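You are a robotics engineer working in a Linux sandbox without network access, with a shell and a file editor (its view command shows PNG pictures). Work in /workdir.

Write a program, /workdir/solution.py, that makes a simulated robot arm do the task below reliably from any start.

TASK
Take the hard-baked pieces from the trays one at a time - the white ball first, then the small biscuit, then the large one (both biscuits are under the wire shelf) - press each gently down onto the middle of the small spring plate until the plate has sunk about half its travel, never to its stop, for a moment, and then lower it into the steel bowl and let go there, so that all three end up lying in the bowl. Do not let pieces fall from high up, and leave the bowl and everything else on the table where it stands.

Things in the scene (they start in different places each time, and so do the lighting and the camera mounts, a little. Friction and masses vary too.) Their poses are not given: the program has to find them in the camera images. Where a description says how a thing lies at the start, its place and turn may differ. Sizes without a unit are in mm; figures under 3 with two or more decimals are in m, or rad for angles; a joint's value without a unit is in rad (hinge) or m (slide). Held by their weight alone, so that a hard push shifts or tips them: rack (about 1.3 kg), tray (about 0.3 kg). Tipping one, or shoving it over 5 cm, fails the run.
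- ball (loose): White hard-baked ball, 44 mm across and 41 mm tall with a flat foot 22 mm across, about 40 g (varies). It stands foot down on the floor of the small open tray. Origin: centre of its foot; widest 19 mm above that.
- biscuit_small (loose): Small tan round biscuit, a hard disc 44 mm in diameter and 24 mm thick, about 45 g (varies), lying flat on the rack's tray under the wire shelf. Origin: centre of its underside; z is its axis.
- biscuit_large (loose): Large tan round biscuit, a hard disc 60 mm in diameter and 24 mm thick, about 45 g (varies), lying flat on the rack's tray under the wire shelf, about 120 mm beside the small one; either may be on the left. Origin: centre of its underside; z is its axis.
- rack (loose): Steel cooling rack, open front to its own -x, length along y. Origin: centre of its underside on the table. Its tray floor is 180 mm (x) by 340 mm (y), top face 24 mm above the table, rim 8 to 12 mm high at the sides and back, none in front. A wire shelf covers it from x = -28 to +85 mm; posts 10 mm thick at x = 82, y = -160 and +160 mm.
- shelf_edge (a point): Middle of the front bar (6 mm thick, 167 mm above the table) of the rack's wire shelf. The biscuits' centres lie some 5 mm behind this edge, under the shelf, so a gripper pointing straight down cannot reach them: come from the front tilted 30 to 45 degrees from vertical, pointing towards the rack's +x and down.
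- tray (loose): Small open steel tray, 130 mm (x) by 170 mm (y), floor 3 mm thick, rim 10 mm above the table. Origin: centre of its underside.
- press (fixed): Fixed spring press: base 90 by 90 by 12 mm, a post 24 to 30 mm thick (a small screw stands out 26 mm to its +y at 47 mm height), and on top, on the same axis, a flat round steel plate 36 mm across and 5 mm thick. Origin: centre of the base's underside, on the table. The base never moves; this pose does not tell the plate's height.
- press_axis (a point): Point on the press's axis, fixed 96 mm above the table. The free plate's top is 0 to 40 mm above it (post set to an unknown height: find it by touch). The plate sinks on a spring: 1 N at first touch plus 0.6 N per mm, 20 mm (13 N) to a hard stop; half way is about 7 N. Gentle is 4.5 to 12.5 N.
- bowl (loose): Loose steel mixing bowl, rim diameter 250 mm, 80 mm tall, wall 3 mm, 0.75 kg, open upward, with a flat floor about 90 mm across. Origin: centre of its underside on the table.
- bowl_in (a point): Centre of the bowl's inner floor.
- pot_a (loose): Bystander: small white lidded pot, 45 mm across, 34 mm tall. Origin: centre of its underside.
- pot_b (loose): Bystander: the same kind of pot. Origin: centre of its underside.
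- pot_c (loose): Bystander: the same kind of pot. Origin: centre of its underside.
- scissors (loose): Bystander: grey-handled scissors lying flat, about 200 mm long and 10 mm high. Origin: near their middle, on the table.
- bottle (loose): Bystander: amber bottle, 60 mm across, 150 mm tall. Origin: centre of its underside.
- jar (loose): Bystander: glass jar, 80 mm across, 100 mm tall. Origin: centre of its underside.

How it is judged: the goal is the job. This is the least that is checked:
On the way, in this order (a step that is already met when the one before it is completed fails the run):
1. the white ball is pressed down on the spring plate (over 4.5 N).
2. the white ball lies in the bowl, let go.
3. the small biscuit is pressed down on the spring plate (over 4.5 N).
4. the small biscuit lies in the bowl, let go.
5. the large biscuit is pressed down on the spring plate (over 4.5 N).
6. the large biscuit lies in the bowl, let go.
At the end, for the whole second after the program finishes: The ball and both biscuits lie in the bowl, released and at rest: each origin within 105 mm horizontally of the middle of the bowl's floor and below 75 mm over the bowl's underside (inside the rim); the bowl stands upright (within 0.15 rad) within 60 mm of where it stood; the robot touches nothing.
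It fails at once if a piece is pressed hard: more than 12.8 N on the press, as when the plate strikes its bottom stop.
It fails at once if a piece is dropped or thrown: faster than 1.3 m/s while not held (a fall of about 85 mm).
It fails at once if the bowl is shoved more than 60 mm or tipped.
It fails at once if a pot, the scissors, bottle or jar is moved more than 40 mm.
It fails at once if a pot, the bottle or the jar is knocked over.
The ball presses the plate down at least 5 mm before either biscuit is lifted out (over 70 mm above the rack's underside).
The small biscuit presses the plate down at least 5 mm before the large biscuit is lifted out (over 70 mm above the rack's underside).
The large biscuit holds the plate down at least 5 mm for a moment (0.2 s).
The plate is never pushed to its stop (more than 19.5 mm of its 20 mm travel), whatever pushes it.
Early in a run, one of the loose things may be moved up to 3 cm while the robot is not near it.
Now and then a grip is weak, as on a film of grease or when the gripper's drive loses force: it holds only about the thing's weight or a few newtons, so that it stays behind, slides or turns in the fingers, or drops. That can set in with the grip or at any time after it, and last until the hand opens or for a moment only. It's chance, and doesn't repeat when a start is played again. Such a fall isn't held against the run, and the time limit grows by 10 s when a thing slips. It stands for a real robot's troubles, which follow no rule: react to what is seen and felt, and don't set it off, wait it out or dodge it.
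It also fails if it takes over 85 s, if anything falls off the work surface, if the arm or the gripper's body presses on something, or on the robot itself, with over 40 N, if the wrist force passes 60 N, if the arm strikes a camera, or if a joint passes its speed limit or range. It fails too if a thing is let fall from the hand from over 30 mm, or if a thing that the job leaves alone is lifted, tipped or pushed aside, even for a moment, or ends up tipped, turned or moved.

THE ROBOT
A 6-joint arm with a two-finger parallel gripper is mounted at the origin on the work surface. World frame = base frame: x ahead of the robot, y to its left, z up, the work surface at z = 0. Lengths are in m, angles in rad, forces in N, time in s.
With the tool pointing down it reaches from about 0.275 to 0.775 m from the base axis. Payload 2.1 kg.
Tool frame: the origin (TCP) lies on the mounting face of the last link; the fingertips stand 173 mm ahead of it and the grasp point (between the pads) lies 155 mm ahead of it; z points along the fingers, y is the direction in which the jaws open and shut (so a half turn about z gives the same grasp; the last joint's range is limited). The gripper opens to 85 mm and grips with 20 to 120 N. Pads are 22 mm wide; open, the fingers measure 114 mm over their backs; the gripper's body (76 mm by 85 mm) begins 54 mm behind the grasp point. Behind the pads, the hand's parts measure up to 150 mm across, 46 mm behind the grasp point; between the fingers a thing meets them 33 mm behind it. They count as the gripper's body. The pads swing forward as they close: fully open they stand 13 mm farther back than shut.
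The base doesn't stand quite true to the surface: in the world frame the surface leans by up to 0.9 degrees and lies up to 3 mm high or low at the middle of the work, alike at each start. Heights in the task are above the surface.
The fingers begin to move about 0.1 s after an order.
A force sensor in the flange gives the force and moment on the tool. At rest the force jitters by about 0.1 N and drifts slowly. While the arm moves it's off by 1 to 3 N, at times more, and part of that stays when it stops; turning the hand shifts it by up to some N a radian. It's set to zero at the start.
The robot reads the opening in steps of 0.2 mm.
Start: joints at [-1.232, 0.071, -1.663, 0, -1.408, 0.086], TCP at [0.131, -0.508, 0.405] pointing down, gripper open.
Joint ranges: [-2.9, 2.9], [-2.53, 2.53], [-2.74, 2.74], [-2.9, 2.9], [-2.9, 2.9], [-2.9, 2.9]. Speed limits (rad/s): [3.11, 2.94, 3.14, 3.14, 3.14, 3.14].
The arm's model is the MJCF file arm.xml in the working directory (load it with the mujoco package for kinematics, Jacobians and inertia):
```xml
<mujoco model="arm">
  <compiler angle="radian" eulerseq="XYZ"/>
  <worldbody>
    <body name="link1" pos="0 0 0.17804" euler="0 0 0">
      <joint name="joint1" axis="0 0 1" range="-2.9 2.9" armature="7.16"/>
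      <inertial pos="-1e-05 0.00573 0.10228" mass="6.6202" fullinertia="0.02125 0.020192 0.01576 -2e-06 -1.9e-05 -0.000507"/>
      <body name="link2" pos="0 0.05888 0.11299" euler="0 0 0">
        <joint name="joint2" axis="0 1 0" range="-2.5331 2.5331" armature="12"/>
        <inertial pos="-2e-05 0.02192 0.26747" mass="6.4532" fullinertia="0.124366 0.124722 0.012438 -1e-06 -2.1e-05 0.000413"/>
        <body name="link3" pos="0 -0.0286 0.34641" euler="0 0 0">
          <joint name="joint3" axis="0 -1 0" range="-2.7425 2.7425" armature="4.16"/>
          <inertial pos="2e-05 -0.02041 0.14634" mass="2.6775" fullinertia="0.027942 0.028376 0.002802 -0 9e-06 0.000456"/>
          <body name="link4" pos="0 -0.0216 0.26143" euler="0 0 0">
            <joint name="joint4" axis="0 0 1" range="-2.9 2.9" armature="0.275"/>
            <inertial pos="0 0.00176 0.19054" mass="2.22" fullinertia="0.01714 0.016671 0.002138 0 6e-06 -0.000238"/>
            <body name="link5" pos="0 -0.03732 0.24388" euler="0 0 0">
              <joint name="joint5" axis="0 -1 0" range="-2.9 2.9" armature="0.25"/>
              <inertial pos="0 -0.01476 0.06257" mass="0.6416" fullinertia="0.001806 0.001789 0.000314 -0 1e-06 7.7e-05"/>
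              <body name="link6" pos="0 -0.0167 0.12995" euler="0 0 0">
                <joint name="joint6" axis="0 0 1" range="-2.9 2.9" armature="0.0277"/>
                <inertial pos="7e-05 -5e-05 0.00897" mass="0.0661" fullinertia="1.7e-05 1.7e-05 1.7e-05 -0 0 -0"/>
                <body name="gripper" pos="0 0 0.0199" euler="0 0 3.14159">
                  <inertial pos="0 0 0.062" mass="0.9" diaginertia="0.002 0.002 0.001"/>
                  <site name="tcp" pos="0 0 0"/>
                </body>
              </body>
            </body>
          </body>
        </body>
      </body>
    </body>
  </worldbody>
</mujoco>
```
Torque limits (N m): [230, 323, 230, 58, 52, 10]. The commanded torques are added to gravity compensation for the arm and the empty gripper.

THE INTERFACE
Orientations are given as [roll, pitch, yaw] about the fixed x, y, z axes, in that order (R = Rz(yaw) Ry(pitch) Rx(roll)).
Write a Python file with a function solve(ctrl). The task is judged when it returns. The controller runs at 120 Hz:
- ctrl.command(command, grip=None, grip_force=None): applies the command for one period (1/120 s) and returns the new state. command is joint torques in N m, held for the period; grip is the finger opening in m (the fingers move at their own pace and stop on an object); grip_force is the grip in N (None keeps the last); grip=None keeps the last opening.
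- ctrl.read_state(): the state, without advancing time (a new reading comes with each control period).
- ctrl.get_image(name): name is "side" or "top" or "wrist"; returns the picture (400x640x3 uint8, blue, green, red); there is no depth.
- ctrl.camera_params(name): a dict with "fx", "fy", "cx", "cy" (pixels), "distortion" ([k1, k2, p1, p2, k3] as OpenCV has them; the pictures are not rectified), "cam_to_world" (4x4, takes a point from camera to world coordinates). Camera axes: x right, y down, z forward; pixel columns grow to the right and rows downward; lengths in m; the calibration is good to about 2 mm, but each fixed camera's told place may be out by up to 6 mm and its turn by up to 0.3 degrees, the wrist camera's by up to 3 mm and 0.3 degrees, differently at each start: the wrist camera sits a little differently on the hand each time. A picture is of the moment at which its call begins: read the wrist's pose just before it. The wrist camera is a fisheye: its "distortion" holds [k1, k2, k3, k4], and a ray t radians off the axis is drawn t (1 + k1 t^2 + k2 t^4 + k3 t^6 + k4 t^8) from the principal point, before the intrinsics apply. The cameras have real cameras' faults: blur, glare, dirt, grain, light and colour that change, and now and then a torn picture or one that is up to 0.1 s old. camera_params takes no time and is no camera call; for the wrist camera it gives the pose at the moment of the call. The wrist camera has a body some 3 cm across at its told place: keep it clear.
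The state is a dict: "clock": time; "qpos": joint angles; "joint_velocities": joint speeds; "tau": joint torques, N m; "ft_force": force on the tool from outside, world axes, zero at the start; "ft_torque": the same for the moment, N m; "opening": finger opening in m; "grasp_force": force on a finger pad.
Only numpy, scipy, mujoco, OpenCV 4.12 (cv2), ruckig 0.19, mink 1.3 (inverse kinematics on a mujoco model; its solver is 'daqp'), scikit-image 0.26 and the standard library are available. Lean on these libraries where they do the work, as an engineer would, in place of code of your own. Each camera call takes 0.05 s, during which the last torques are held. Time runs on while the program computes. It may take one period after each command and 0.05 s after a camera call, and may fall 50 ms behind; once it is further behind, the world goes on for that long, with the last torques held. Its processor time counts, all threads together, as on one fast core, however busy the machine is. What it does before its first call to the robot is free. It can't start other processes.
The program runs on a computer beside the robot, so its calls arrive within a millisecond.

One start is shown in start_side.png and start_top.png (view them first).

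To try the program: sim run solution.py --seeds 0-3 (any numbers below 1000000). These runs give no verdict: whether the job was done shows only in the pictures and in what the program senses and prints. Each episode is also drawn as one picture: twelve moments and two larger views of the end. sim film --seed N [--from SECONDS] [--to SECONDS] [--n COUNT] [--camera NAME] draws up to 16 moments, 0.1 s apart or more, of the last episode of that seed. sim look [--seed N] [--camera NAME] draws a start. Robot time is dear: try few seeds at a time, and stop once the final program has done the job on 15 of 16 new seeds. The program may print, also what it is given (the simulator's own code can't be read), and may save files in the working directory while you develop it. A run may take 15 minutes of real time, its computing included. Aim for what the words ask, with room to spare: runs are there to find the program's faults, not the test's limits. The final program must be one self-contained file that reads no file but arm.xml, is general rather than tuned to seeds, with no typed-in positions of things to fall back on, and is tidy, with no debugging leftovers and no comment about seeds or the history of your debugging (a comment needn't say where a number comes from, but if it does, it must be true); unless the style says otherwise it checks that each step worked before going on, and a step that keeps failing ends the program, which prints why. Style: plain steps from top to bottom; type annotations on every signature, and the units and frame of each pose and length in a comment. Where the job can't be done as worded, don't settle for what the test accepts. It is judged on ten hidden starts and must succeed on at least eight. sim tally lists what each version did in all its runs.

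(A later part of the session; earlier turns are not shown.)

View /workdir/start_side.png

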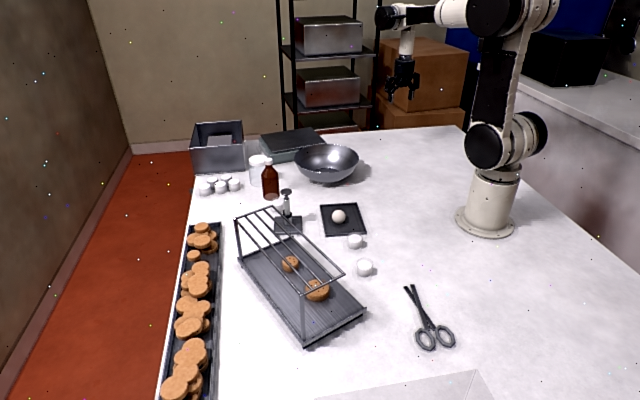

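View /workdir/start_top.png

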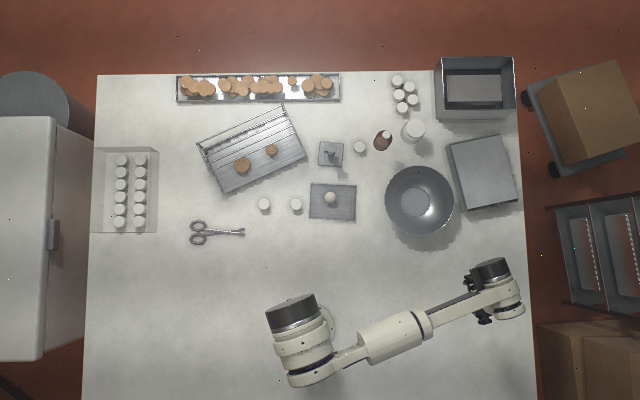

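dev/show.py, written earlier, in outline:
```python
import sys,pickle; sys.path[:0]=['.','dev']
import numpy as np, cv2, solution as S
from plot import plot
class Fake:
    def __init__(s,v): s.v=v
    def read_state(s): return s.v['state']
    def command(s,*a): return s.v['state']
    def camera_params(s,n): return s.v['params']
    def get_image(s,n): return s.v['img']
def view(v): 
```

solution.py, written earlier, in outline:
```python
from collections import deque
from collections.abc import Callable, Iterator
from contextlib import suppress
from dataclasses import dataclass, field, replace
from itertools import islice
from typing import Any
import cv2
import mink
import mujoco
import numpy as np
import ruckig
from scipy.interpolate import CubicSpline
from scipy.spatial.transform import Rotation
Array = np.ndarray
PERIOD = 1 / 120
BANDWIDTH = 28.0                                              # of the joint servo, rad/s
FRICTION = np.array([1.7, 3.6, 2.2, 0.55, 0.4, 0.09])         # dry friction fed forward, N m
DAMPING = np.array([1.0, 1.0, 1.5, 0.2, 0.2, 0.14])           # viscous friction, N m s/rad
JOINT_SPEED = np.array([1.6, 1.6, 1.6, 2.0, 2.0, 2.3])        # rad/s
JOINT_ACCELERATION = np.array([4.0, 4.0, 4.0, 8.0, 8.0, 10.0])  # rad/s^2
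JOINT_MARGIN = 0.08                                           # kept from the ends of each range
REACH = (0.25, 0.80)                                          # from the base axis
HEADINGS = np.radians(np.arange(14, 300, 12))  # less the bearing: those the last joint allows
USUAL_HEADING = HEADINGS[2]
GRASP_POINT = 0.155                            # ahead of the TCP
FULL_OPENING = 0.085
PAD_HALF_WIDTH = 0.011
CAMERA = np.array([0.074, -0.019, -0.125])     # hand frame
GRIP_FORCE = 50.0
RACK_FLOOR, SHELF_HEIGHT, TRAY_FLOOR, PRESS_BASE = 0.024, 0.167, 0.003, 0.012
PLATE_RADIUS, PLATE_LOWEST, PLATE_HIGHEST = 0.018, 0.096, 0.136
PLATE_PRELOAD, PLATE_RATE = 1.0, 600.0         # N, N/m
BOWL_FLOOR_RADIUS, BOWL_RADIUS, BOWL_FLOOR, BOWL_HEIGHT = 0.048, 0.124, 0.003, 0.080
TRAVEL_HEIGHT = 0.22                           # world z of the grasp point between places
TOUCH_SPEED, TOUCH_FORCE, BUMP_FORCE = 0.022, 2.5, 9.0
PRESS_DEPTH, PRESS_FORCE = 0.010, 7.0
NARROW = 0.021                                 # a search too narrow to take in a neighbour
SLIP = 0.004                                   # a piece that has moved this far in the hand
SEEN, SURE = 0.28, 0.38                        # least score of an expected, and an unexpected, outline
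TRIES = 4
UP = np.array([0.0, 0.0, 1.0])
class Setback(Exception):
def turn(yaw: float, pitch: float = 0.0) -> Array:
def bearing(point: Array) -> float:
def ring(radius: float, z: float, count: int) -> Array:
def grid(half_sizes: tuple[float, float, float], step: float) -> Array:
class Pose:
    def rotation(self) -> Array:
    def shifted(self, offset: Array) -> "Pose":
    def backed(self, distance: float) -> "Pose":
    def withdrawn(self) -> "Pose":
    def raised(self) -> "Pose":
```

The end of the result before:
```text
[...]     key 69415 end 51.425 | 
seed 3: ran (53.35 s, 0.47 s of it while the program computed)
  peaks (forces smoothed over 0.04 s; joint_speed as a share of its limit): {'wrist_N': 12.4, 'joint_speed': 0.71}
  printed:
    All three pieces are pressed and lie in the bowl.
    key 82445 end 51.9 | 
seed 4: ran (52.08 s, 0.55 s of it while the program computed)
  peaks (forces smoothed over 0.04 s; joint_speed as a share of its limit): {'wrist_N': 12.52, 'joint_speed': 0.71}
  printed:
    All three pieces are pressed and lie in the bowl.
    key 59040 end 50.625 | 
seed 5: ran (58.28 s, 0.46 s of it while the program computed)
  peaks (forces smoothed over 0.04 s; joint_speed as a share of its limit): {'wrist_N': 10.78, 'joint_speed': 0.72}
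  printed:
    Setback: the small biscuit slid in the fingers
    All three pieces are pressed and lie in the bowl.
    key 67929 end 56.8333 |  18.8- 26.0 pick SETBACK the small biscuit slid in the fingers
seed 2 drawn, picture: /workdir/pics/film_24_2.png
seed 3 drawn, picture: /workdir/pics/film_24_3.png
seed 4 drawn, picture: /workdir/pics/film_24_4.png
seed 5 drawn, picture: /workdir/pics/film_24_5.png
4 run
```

```bash
cd /workdir; for k in 69415 82445 59040; do python dev/show.py $k | grep -E "measure_press|measure_rack|push|touch|choose|close_on|measure_piece|bowl" | cut -c7- | awk '{printf "%s | ", $0} NR%2==0{print ""}'; echo; echo; done; python dev/show.py 67929 18 45
```

View /workdir/pics/m0.png

View /workdir/pics/m1.png

```text
  3.6 measure_press s=0.66 [650.6 -41.4   0. ] top 134.0 z 8.0 |   3.6 choose head 178 rel 182 tilt 0 gap 20.3 | 
  5.4 measure_piece s=0.72 white ball [503.2 -43.   22. ] |   5.4 choose head 34 rel 38 tilt 0 gap 20.3 | 
  7.7 measure_piece s=0.49 white ball [510.4 -38.2  22. ] |   9.0 touch True after 9.0 | 
  9.8 close_on 41.4 50N centre [510.1 -38.5  23. ] exp [-0.   2.   4.5] |  11.4 choose head 34 rel 38 tilt 0 gap 87.0 | 
 14.6 push_plate F=7.26 excess=-0.2 z=146.0 |  15.4 choose head -6 rel 37 tilt 0 gap 9.0 | 
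 16.8 measure_bowl s=0.68 [ 388.4 -379.8    0. ] |  16.8 choose head -6 rel 37 tilt 0 gap 8.8 | 
 18.7 touch True after 15.6 |  19.9 measure_piece s=0.76 white ball [ 419.7 -394.2   22. ] | 
 19.9 choose head 38 rel 14 tilt 38 gap 15.8 |  21.6 measure_rack s=0.66 [680. 236.   0.] 18 | 
 21.6 measure_piece s=0.64 small biscuit [642.8 292.4  36. ] |  21.6 choose head 38 rel 13 tilt 44 gap 19.5 | 
 23.2 measure_piece s=0.75 small biscuit [645.8 295.4  36. ] |  24.6 touch True after 9.6 | 
 25.4 close_on 37.6 49N centre [645.3 294.9  36.4] exp [8.9 4.  9.2] |  27.2 choose head 34 rel 38 tilt 44 gap 78.8 | 
 30.5 push_plate F=7.29 excess=0.6 z=144.7 |  31.3 choose head 6 rel 53 tilt 18 gap 8.2 | 
 32.7 measure_piece s=0.66 white ball [ 419.7 -393.    22. ] |  32.7 measure_bowl s=0.61 [ 389.6 -378.6    0. ] | 
 32.7 choose head 6 rel 53 tilt 18 gap 8.1 |  35.0 touch False after 24.0 | 
 36.4 measure_piece s=0.76 small biscuit [ 360.3 -407.6   15. ] |  36.4 choose head 28 rel 14 tilt 41 gap 20.9 | 
 37.9 measure_rack s=0.57 [680. 240.   0.] 18 |  37.9 measure_piece s=0.71 large biscuit [685.2 176.   36. ] | 
 37.9 choose head 28 rel 14 tilt 41 gap 20.6 |  39.0 measure_piece s=0.79 large biscuit [686.4 177.2  36. ] | 
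 40.4 touch True after 10.4 |  41.2 close_on 55.6 50N centre [687.  177.6  35.6] exp [7.  4.  8.1] | 
 42.9 choose head 34 rel 38 tilt 41 gap 78.5 |  45.9 push_plate F=7.11 excess=0.4 z=143.3 | 
 46.7 choose head -6 rel 37 tilt 18 gap 10.1 |  48.1 measure_piece s=0.64 white ball [ 420.3 -394.8   22. ] | 
 48.1 measure_piece s=0.80 small biscuit [ 360.3 -408.8   15. ] |  48.1 measure_bowl s=0.57 [ 389.  -380.4    0. ] | 
 48.1 choose head -6 rel 37 tilt 18 gap 10.0 |  50.2 touch True after 20.9 | 
 51.4 measure_piece s=0.85 large biscuit [ 364.9 -353.6   15. ] | 

  3.5 measure_press s=0.68 [ 575.8 -180.8   -0. ] top 120.0 z -4.0 |   3.5 choose head 160 rel 158 tilt 20 gap 21.4 | 
  5.2 measure_piece s=0.72 white ball [475.   19.6  22. ] |   5.2 choose head 28 rel 26 tilt 20 gap 22.2 | 
  7.9 measure_piece s=0.62 white ball [482.2  20.8  22. ] |   9.3 touch True after 10.1 | 
 10.2 close_on 41.4 50N centre [482.2  20.8  21.9] exp [2.5 2.  6.9] |  11.8 choose head 21 rel 38 tilt 20 gap 104.3 | 
 15.8 push_plate F=7.00 excess=0.2 z=133.8 |  16.6 choose head 2 rel 38 tilt 18 gap 8.6 | 
 17.6 measure_bowl s=0.75 [ 349.  -259.4    0. ] |  17.6 choose head 1 rel 38 tilt 18 gap 8.6 | 
 19.6 touch True after 16.5 |  20.8 measure_piece s=0.61 white ball [ 373.5 -281.5   22. ] | 
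 20.8 choose head 42 rel 14 tilt 38 gap 23.1 |  22.3 measure_rack s=0.72 [618. 270.   0.] 33 | 
 22.3 measure_piece s=0.82 small biscuit [576.8 314.4  36. ] |  22.3 choose head 42 rel 13 tilt 44 gap 22.6 | 
 24.0 measure_piece s=0.87 small biscuit [577.4 316.2  36. ] |  25.4 touch True after 9.4 | 
 26.2 close_on 39.9 49N centre [576.6 315.4  36.6] exp [8.9 3.  9.2] |  28.0 choose head 21 rel 38 tilt 44 gap 65.2 | 
 31.5 push_plate F=6.76 excess=0.8 z=131.6 |  32.4 choose head 49 rel 81 tilt 18 gap 9.0 | 
 33.3 measure_piece s=0.66 white ball [ 372.9 -281.5   22. ] |  33.3 measure_bowl s=0.67 [ 347.8 -258.2    0. ] | 
 33.3 choose head 49 rel 81 tilt 18 gap 9.5 |  35.5 touch True after 22.0 | 
 36.7 measure_piece s=0.84 small biscuit [ 358.7 -237.1   15. ] |  36.7 choose head 31 rel 14 tilt 38 gap 31.5 | 
 38.4 measure_rack s=0.70 [620. 270.   0.] 33 |  38.4 measure_piece s=0.85 large biscuit [639.2 208.6  36. ] | 
 38.4 choose head 31 rel 13 tilt 38 gap 22.9 |  39.4 measure_piece s=0.83 large biscuit [638.6 209.2  36. ] | 
 40.8 touch True after 10.1 |  41.6 close_on 56.7 50N centre [638.7 209.3  35.9] exp [6.6 3.  8.4] | 
 43.3 choose head 21 rel 38 tilt 38 gap 75.8 |  46.6 push_plate F=6.71 excess=0.7 z=130.0 | 
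 47.5 choose head 1 rel 42 tilt 18 gap 10.5 |  48.5 measure_piece s=0.57 white ball [ 374.7 -282.1   22. ] | 
 48.5 measure_piece s=0.80 small biscuit [ 360.5 -237.7   15. ] |  48.5 measure_bowl s=0.62 [ 351.4 -259.4    0. ] | 
 48.5 choose head 2 rel 42 tilt 18 gap 10.4 |  50.7 touch True after 20.7 | 
 51.9 measure_piece s=0.76 large biscuit [ 312.1 -275.2   15. ] | 

  3.7 measure_press s=0.64 [699.4 -59.6  -0. ] top 118.0 z -2.0 |   3.7 choose head 33 rel 38 tilt 0 gap 23.6 | 
  5.1 measure_piece s=0.71 white ball [474.8 -35.2  22. ] |   5.1 choose head 21 rel 25 tilt 0 gap 22.3 | 
  6.5 measure_piece s=0.71 white ball [475.4 -35.2  22. ] |   7.8 touch True after 8.8 | 
  8.6 close_on 41.4 50N centre [475.  -35.5  23.2] exp [0.  2.  4.5] |  10.1 choose head 33 rel 38 tilt 0 gap 67.4 | 
 14.5 push_plate F=7.14 excess=0.4 z=129.0 |  15.3 choose head -6 rel 25 tilt 0 gap 12.0 | 
 16.5 measure_bowl s=0.68 [ 451.2 -283.6    0. ] |  16.5 choose head -6 rel 25 tilt 0 gap 12.0 | 
 18.4 touch True after 15.0 |  19.6 measure_piece s=0.67 white ball [ 485.4 -291.6   22. ] | 
 19.6 choose head 41 rel 14 tilt 44 gap 23.1 |  21.1 measure_rack s=0.70 [612. 248.   0.] 32 | 
 21.1 measure_piece s=0.84 small biscuit [562.  289.4  36. ] |  21.1 choose head 41 rel 14 tilt 41 gap 22.9 | 
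 22.6 measure_piece s=0.73 small biscuit [563.2 290.6  36. ] |  24.1 touch True after 9.6 | 
 24.9 close_on 40.7 49N centre [562.8 290.1  36.4] exp [8.5 3.  9.7] |  26.6 choose head 33 rel 38 tilt 41 gap 80.5 | 
 30.2 push_plate F=6.93 excess=0.4 z=127.9 |  31.1 choose head 30 rel 65 tilt 18 gap 9.7 | 
 32.3 measure_piece s=0.65 white ball [ 486. -291.   22.] |  32.3 measure_bowl s=0.61 [ 451.2 -281.2    0. ] | 
 32.3 choose head 30 rel 65 tilt 18 gap 9.9 |  34.4 touch True after 20.5 | 
 35.6 measure_piece s=0.81 small biscuit [ 434.5 -315.5   15. ] |  35.6 choose head 30 rel 14 tilt 38 gap 36.4 | 
 37.2 measure_rack s=0.66 [612. 250.   0.] 32 |  37.2 measure_piece s=0.81 large biscuit [626.8 182.6  36. ] | 
 37.2 choose head 30 rel 14 tilt 38 gap 27.2 |  38.2 measure_piece s=0.76 large biscuit [628.6 183.8  36. ] | 
 39.7 touch True after 10.3 |  40.5 close_on 56.9 50N centre [628.9 184.   35.7] exp [6.6 3.  8.4] | 
 42.2 choose head 33 rel 38 tilt 38 gap 81.0 |  45.4 push_plate F=7.10 excess=0.6 z=126.1 | 
 46.3 choose head -6 rel 25 tilt 18 gap 10.0 |  47.5 measure_piece s=0.64 white ball [ 487.2 -292.2   22. ] | 
 47.5 measure_piece s=0.81 small biscuit [ 435.1 -317.3   15. ] |  47.5 measure_bowl s=0.64 [ 451.8 -283.     0. ] | 
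 47.5 choose head -6 rel 25 tilt 18 gap 10.0 |  49.4 touch True after 16.3 | 
 50.6 measure_piece s=0.83 large biscuit [ 424.9 -261.4   15. ] | 

 14.5- 18.7 place 
 18.8- 18.8 measure_piece s=0.71 white ball [ 561.7 -347.3   22. ]
 18.7- 18.8 find_again 
 18.8- 18.8 choose head 34 rel 14 tilt 41 gap 21.7
 20.3- 20.3 measure_rack s=0.63 [642. 308.   0.] 25
 20.3- 20.3 measure_piece s=0.84 small biscuit [648.6 241.4  36. ]
 20.3- 20.3 choose head 34 rel 14 tilt 38 gap 20.5
 21.7- 21.7 measure_piece s=0.81 small biscuit [649.8 242.6  36. ]
 23.1- 23.1 touch True after 9.7
 23.9- 23.9 sight_in_hand 0.59 [6.8 3.  8.7] 0
 23.4- 23.9 close_on 41.0 51N centre [649.5 242.3  36.3] exp [ 8.   3.  10.2]
 24.5- 24.5 sight_in_hand 0.38 [6.8 2.  8.7] 8
 24.5- 24.5 sight_in_hand 0.65 [17.8  1.  22.8] -24
 24.5- 24.5 measure_in_hand s=0.65 [19.1  3.  24.4] tilt 14 shifted True open 42.4 2N
 25.5- 25.5 touch False after 14.2
 18.8- 26.0 pick SETBACK the small biscuit slid in the fingers
 26.0- 27.8 back_out 
 27.9- 27.9 measure_piece s=0.87 small biscuit [643.5 240.5  36. ]
 27.8- 27.9 find_again 
 27.9- 27.9 choose head 34 rel 14 tilt 38 gap 24.2
 28.5- 28.5 measure_rack s=0.62 [642. 308.   0.] 25
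 28.5- 28.5 measure_piece s=0.85 small biscuit [644.1 241.7  36. ]
 28.5- 28.5 choose head 34 rel 14 tilt 38 gap 23.5
 29.5- 29.5 measure_piece s=0.82 small biscuit [645.3 241.7  36. ]
 30.8- 30.8 touch True after 9.7
 31.6- 31.6 sight_in_hand 0.55 [6.8 3.  8.7] 0
 31.1- 31.6 close_on 41.0 49N centre [644.9 241.4  36.3] exp [ 8.   3.  10.2]
 32.3- 32.3 sight_in_hand 0.57 [6.8 3.  8.7] 8
 32.3- 32.3 sight_in_hand 0.57 [6.8 3.  8.7] 8
 32.3- 32.3 measure_in_hand s=0.57 [ 8.   3.  10.2] tilt 38 shifted False open 41.0 50N
 27.9- 33.3 pick 
 33.3- 33.3 choose head 33 rel 38 tilt 38 gap 101.3
 34.3- 34.3 sight_in_hand 0.58 [7.4 3.  9.4] 8
 34.3- 34.3 sight_in_hand 0.58 [7.4 3.  9.4] 8
 34.3- 34.3 measure_in_hand s=0.58 [ 8.   3.  10.2] tilt 38 shifted False open 41.0 50N
 35.0- 36.5 push_plate F=7.44 excess=0.6 z=142.9
 36.6- 36.6 sight_in_hand 0.59 [6.1 3.  7.9] 0
 36.6- 36.6 sight_in_hand 0.59 [6.1 3.  7.9] 0
 36.6- 36.6 measure_in_hand s=0.59 [ 8.   3.  10.2] tilt 38 shifted False open 41.0 51N
 33.3- 37.3 press 
 37.3- 37.3 choose head 29 rel 65 tilt 18 gap 8.4
 38.5- 38.5 sight_in_hand 0.59 [ 8.   3.  10.2] 8
 38.5- 38.5 sight_in_hand 0.59 [ 8.   3.  10.2] 8
 38.5- 38.5 measure_in_hand s=0.59 [ 8.   3.  10.2] tilt 38 shifted False open 41.0 51N
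 38.5- 38.5 measure_piece s=0.67 white ball [ 561.1 -349.1   22. ]
 38.5- 38.5 measure_bowl s=0.61 [ 528.8 -339.     0. ]
 38.5- 38.5 choose head 29 rel 65 tilt 18 gap 8.5
 40.6- 40.6 touch True after 19.2
 37.3- 41.7 place 
 41.8- 41.8 measure_piece s=0.78 small biscuit [ 511.1 -370.7   15. ]
 41.7- 41.8 find_again 
 41.8- 41.8 choose head 45 rel 14 tilt 41 gap 22.0
 43.5- 43.5 measure_rack s=0.70 [640. 306.   0.] 25
 43.5- 43.5 measure_piece s=0.87 large biscuit [592.  354.2  36. ]
 43.5- 43.5 choose head 45 rel 14 tilt 41 gap 20.7
 44.6- 44.6 measure_piece s=0.84 large biscuit [595.  358.4  36. ]
```

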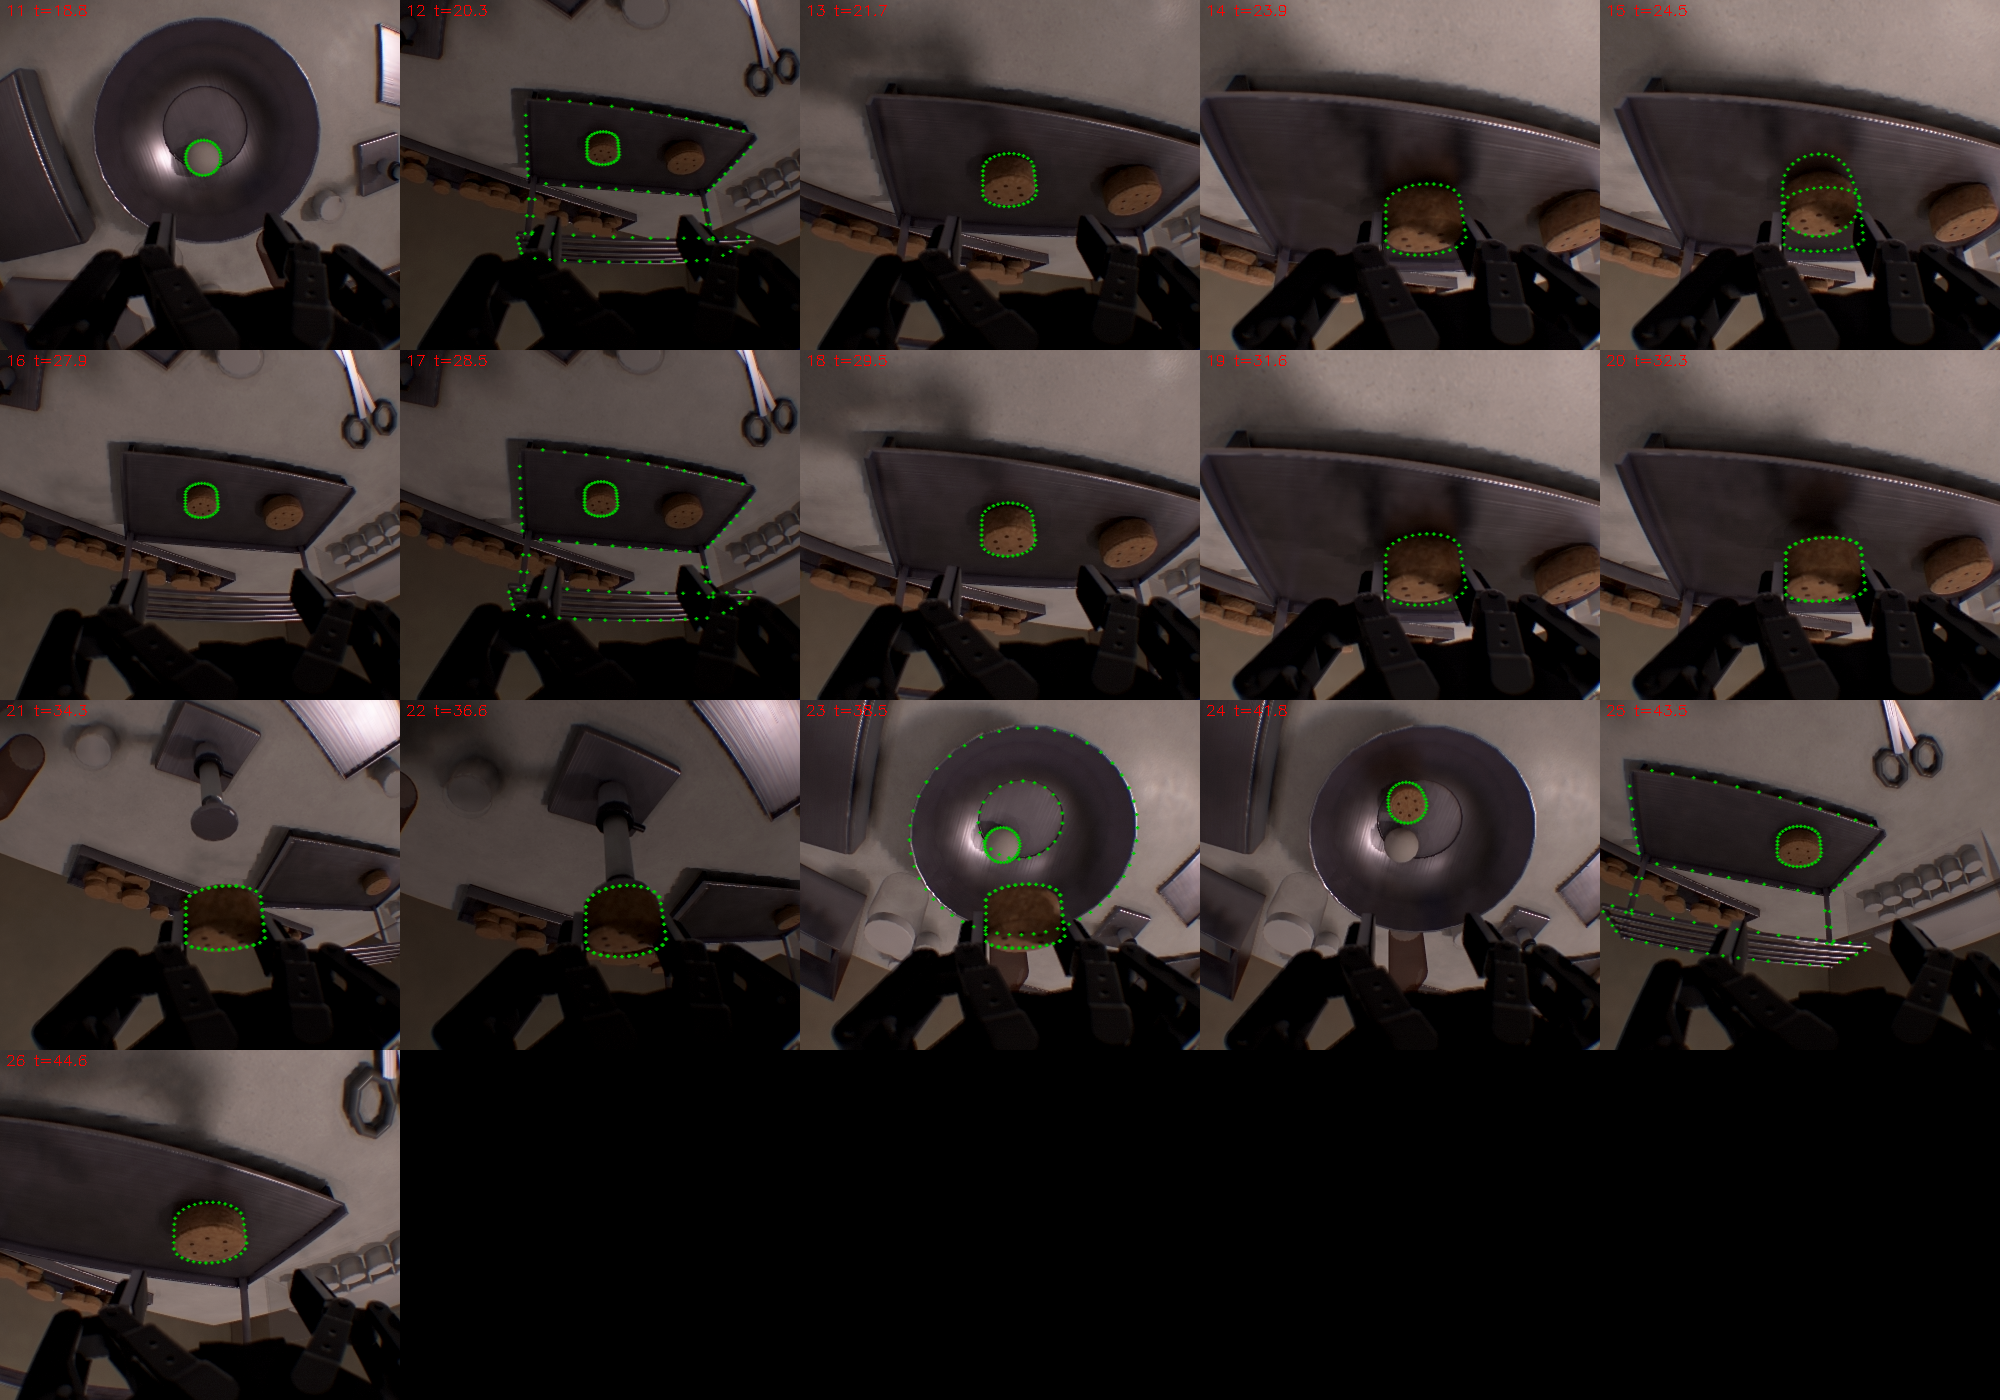

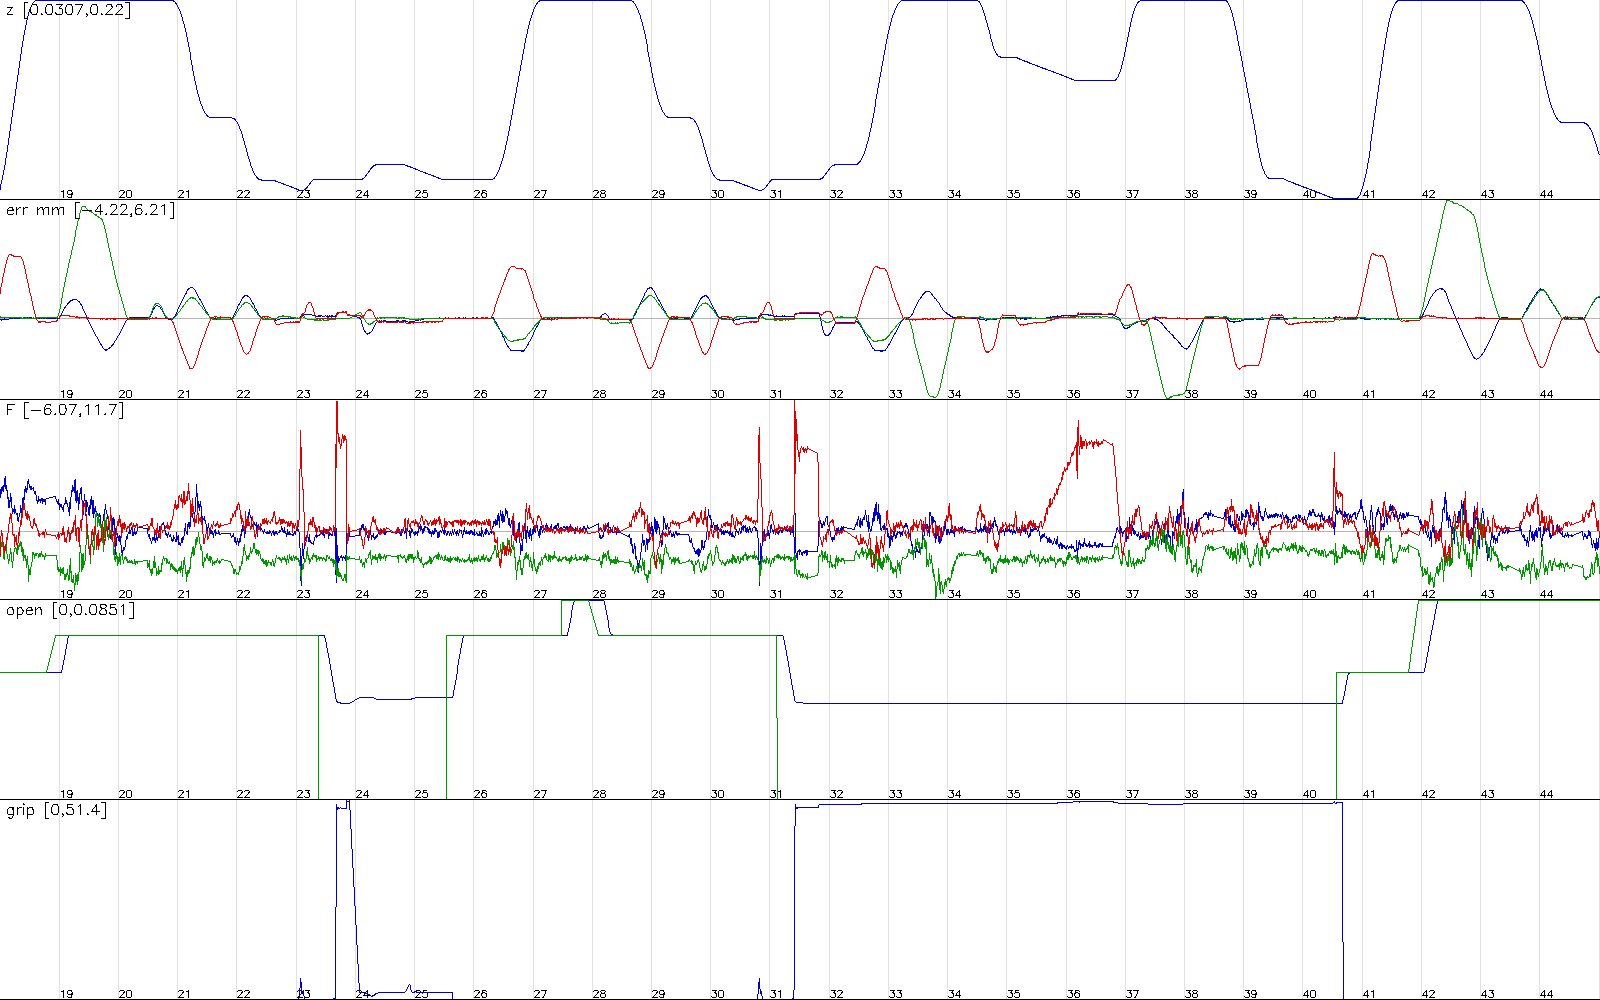

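```bash
cd /workdir; cat > dev/t4.py <<'E'
import sys; sys.path[:0]=['.','dev']
from show import *
np.set_printoptions(precision=1,suppress=True,linewidth=200)
from solution import *
ims=[]
for k in sys.argv[1:]:
    D=load(k); last=list({f['call']:f for f in D['fits']}.values())
    for i,f in enumerate(last):
        if f['by']!='sight_in_hand' or last[i-1]['by']!='measure_piece' or last[i-2]['by']!='measure_piece': continue
        far,near=last[i-2],last[i-1]; sh=Shape(*near['shape']); Vf,Vn,Vh=[view(D['views'][g['views'][0]]) for g in(far,near,f)]
        R=Vn.hand_rotation; h=-R[:,0]*[1,1,0]; h/=np.linalg.norm(h); A=np.array([h,np.cross(UP,h),UP]); o=near['origin']
        if Vn.hand[2]>.15: continue
        out=[A@(far['origin']-o)*1e3]
        for vs in([Vf],[Vn],[Vf,Vn]):
            s,_,p=best_fit(vs,[sh],o+grid((.016,.005,.012),.001)@A); out.append(A@(p-o)*1e3)
        P=[view(D['views'][j]) for j in(2,3)]
        s,_,p=locate(P[1:],[sh],o,.018); out+=[round(s,2),A@(p-o)*1e3]
        print(k,'r',round(np.ptp(sh.points[:,0])*1e3),round(np.ptp(sh.points[:,2])*1e3),'far/freefar/freenear/both/pressview',*out, 'open',round(D['views'][f['views'][0]]['state']['opening']*1e3,1))
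    v=D['views'][2]; V=view(v); im=np.clip(255*(v['img']/np.percentile(v['img'],90))**.5,0,255).astype(np.uint8); im=cv2.resize(im,None,fx=4,fy=4,interpolation=cv2.INTER_CUBIC)
    w=v['state']['opening']
    for y in(-w/2,w/2):
        c=np.array([[x,y,z] for x,z in((-.011,fingertip(w)),(.011,fingertip(w)),(.011,fingertip(w)-.0375),(-.011,fingertip(w)-.0375))])
        cv2.polylines(im,[(V.project(V.hand+c@V.hand_rotation.T)*4+1.5).astype(np.int32)],True,(0,255,0))
    ims.append(im[920:1280,940:1900])
cv2.imwrite('pics/m0.png',np.vstack([np.hstack(ims[i:i+2]) for i in range(0,len(ims),2)]))
E
python dev/t4.py 75474 57982 69415 82445 59040 67929
```

View /workdir/pics/m0.png

```text
75474 r 44 41 far/freefar/freenear/both/pressview [ 0.2 -0.8  0. ] [ 2. -1. -7.] [ 1.  0. -2.] [ 1.  0. -2.] 0.51 [-3.5  0.   0. ] open 41.4
75474 r 44 24 far/freefar/freenear/both/pressview [-0.4 -0.5  0. ] [ 16.   1. -10.] [0. 0. 0.] [ 1.  0. -1.] 0.13 [ -4.4 -15.5   0. ] open 40.3
75474 r 60 24 far/freefar/freenear/both/pressview [-2.4 -0.8  0. ] [ 3. -0. -5.] [-1.  0.  1.] [0. 0. 0.] 0.79 [-4.8 -0.2  0. ] open 56.7
75474 r 60 24 far/freefar/freenear/both/pressview [-3.  -0.5  0. ] [-1. -0. -2.] [-1. -0.  1.] [-2. -0.  1.] 0.79 [ 5.6 -2.2  0. ] open 56.7
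57982 r 44 41 far/freefar/freenear/both/pressview [-0.6  0.2  0. ] [  2.   1. -11.] [ 2.  1. -7.] [ 1.  1. -5.] 0.4 [ 4.8 -2.5  0. ] open 41.4
57982 r 44 24 far/freefar/freenear/both/pressview [-3.1 -0.9  0. ] [-3. -1.  0.] [0. 0. 0.] [-4. -1.  2.] 0.74 [-7.6 -2.9  0. ] open 40.3
57982 r 60 24 far/freefar/freenear/both/pressview [-2.3 -1.   0. ] [ 1. -1. -3.] [0. 0. 0.] [-1.  0.  0.] 0.83 [-5.8 -1.3  0. ] open 56.9
69415 r 44 41 far/freefar/freenear/both/pressview [-8.7 -0.   0. ] [-12.   1. -12.] [ 2.  1. -6.] [-3. -2. 12.] 0.68 [-2.5  1.7  0. ] open 41.4
69415 r 44 24 far/freefar/freenear/both/pressview [-4.2 -0.5  0. ] [  9.   1. -12.] [ 2.  0. -1.] [-1.  0.  0.] 0.34 [-14.8  -8.3   0. ] open 37.6
69415 r 60 24 far/freefar/freenear/both/pressview [-1.6 -0.5  0. ] [ 13.   1. -12.] [ 3. -0. -2.] [ 1. -0. -1.] 0.4 [-7.8 -0.6  0. ] open 55.7
82445 r 44 41 far/freefar/freenear/both/pressview [-6.9  2.3  0. ] [-9.  4. -4.] [ 5.  1. -6.] [-4. -0.  4.] 0.54 [-2.3  4.6  0. ] open 41.4
82445 r 44 24 far/freefar/freenear/both/pressview [-1.6 -0.9  0. ] [ 12.   0. -12.] [ 5.  0. -3.] [ 2. -0. -2.] 0.81 [-9.5 -5.2  0. ] open 39.9
82445 r 60 24 far/freefar/freenear/both/pressview [ 0.2 -0.8  0. ] [ 14.   1. -12.] [ 7.  1. -5.] [ 5.  0. -4.] 0.67 [-4.6 -0.7  0. ] open 56.7
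59040 r 44 41 far/freefar/freenear/both/pressview [-0.6  0.2  0. ] [  2.   2. -12.] [ 3.  1. -9.] [ 2.  1. -7.] 0.54 [ 3.9 -1.5  0. ] open 41.4
59040 r 44 24 far/freefar/freenear/both/pressview [-1.7 -0.1  0. ] [ 14.   1. -10.] [ 7. -0. -5.] [ 8.  0. -6.] 0.79 [-4.8 -3.7  0. ] open 40.7
59040 r 60 24 far/freefar/freenear/both/pressview [-2.2 -0.1  0. ] [ 11.   1. -11.] [ 6.  1. -5.] [ 7.  1. -6.] 0.85 [-3.6 -1.4  0. ] open 56.9
67929 r 44 41 far/freefar/freenear/both/pressview [-0.6 -0.2  0. ] [  3.   0. -12.] [ 2. -0. -5.] [ 1. -0. -4.] 0.46 [-15.8  10.1   0. ] open 41.4
67929 r 44 24 far/freefar/freenear/both/pressview [-1.7 -0.3  0. ] [ 5.  0. -5.] [ 7.  1. -5.] [ 8.  1. -6.] 0.2 [-6.7 -9.9  0. ] open 41.0
67929 r 44 24 far/freefar/freenear/both/pressview [-1.   0.7  0. ] [ 12.   2. -10.] [10.  2. -6.] [ 5.  1. -3.] 0.19 [ 1.7 -9.2  0. ] open 41.0
67929 r 60 24 far/freefar/freenear/both/pressview [-5.1 -0.8  0. ] [-6. -1.  1.] [ 3.  0. -2.] [ 3.  0. -2.] 0.32 [-3.4 -0.   0. ] open 56.9
```

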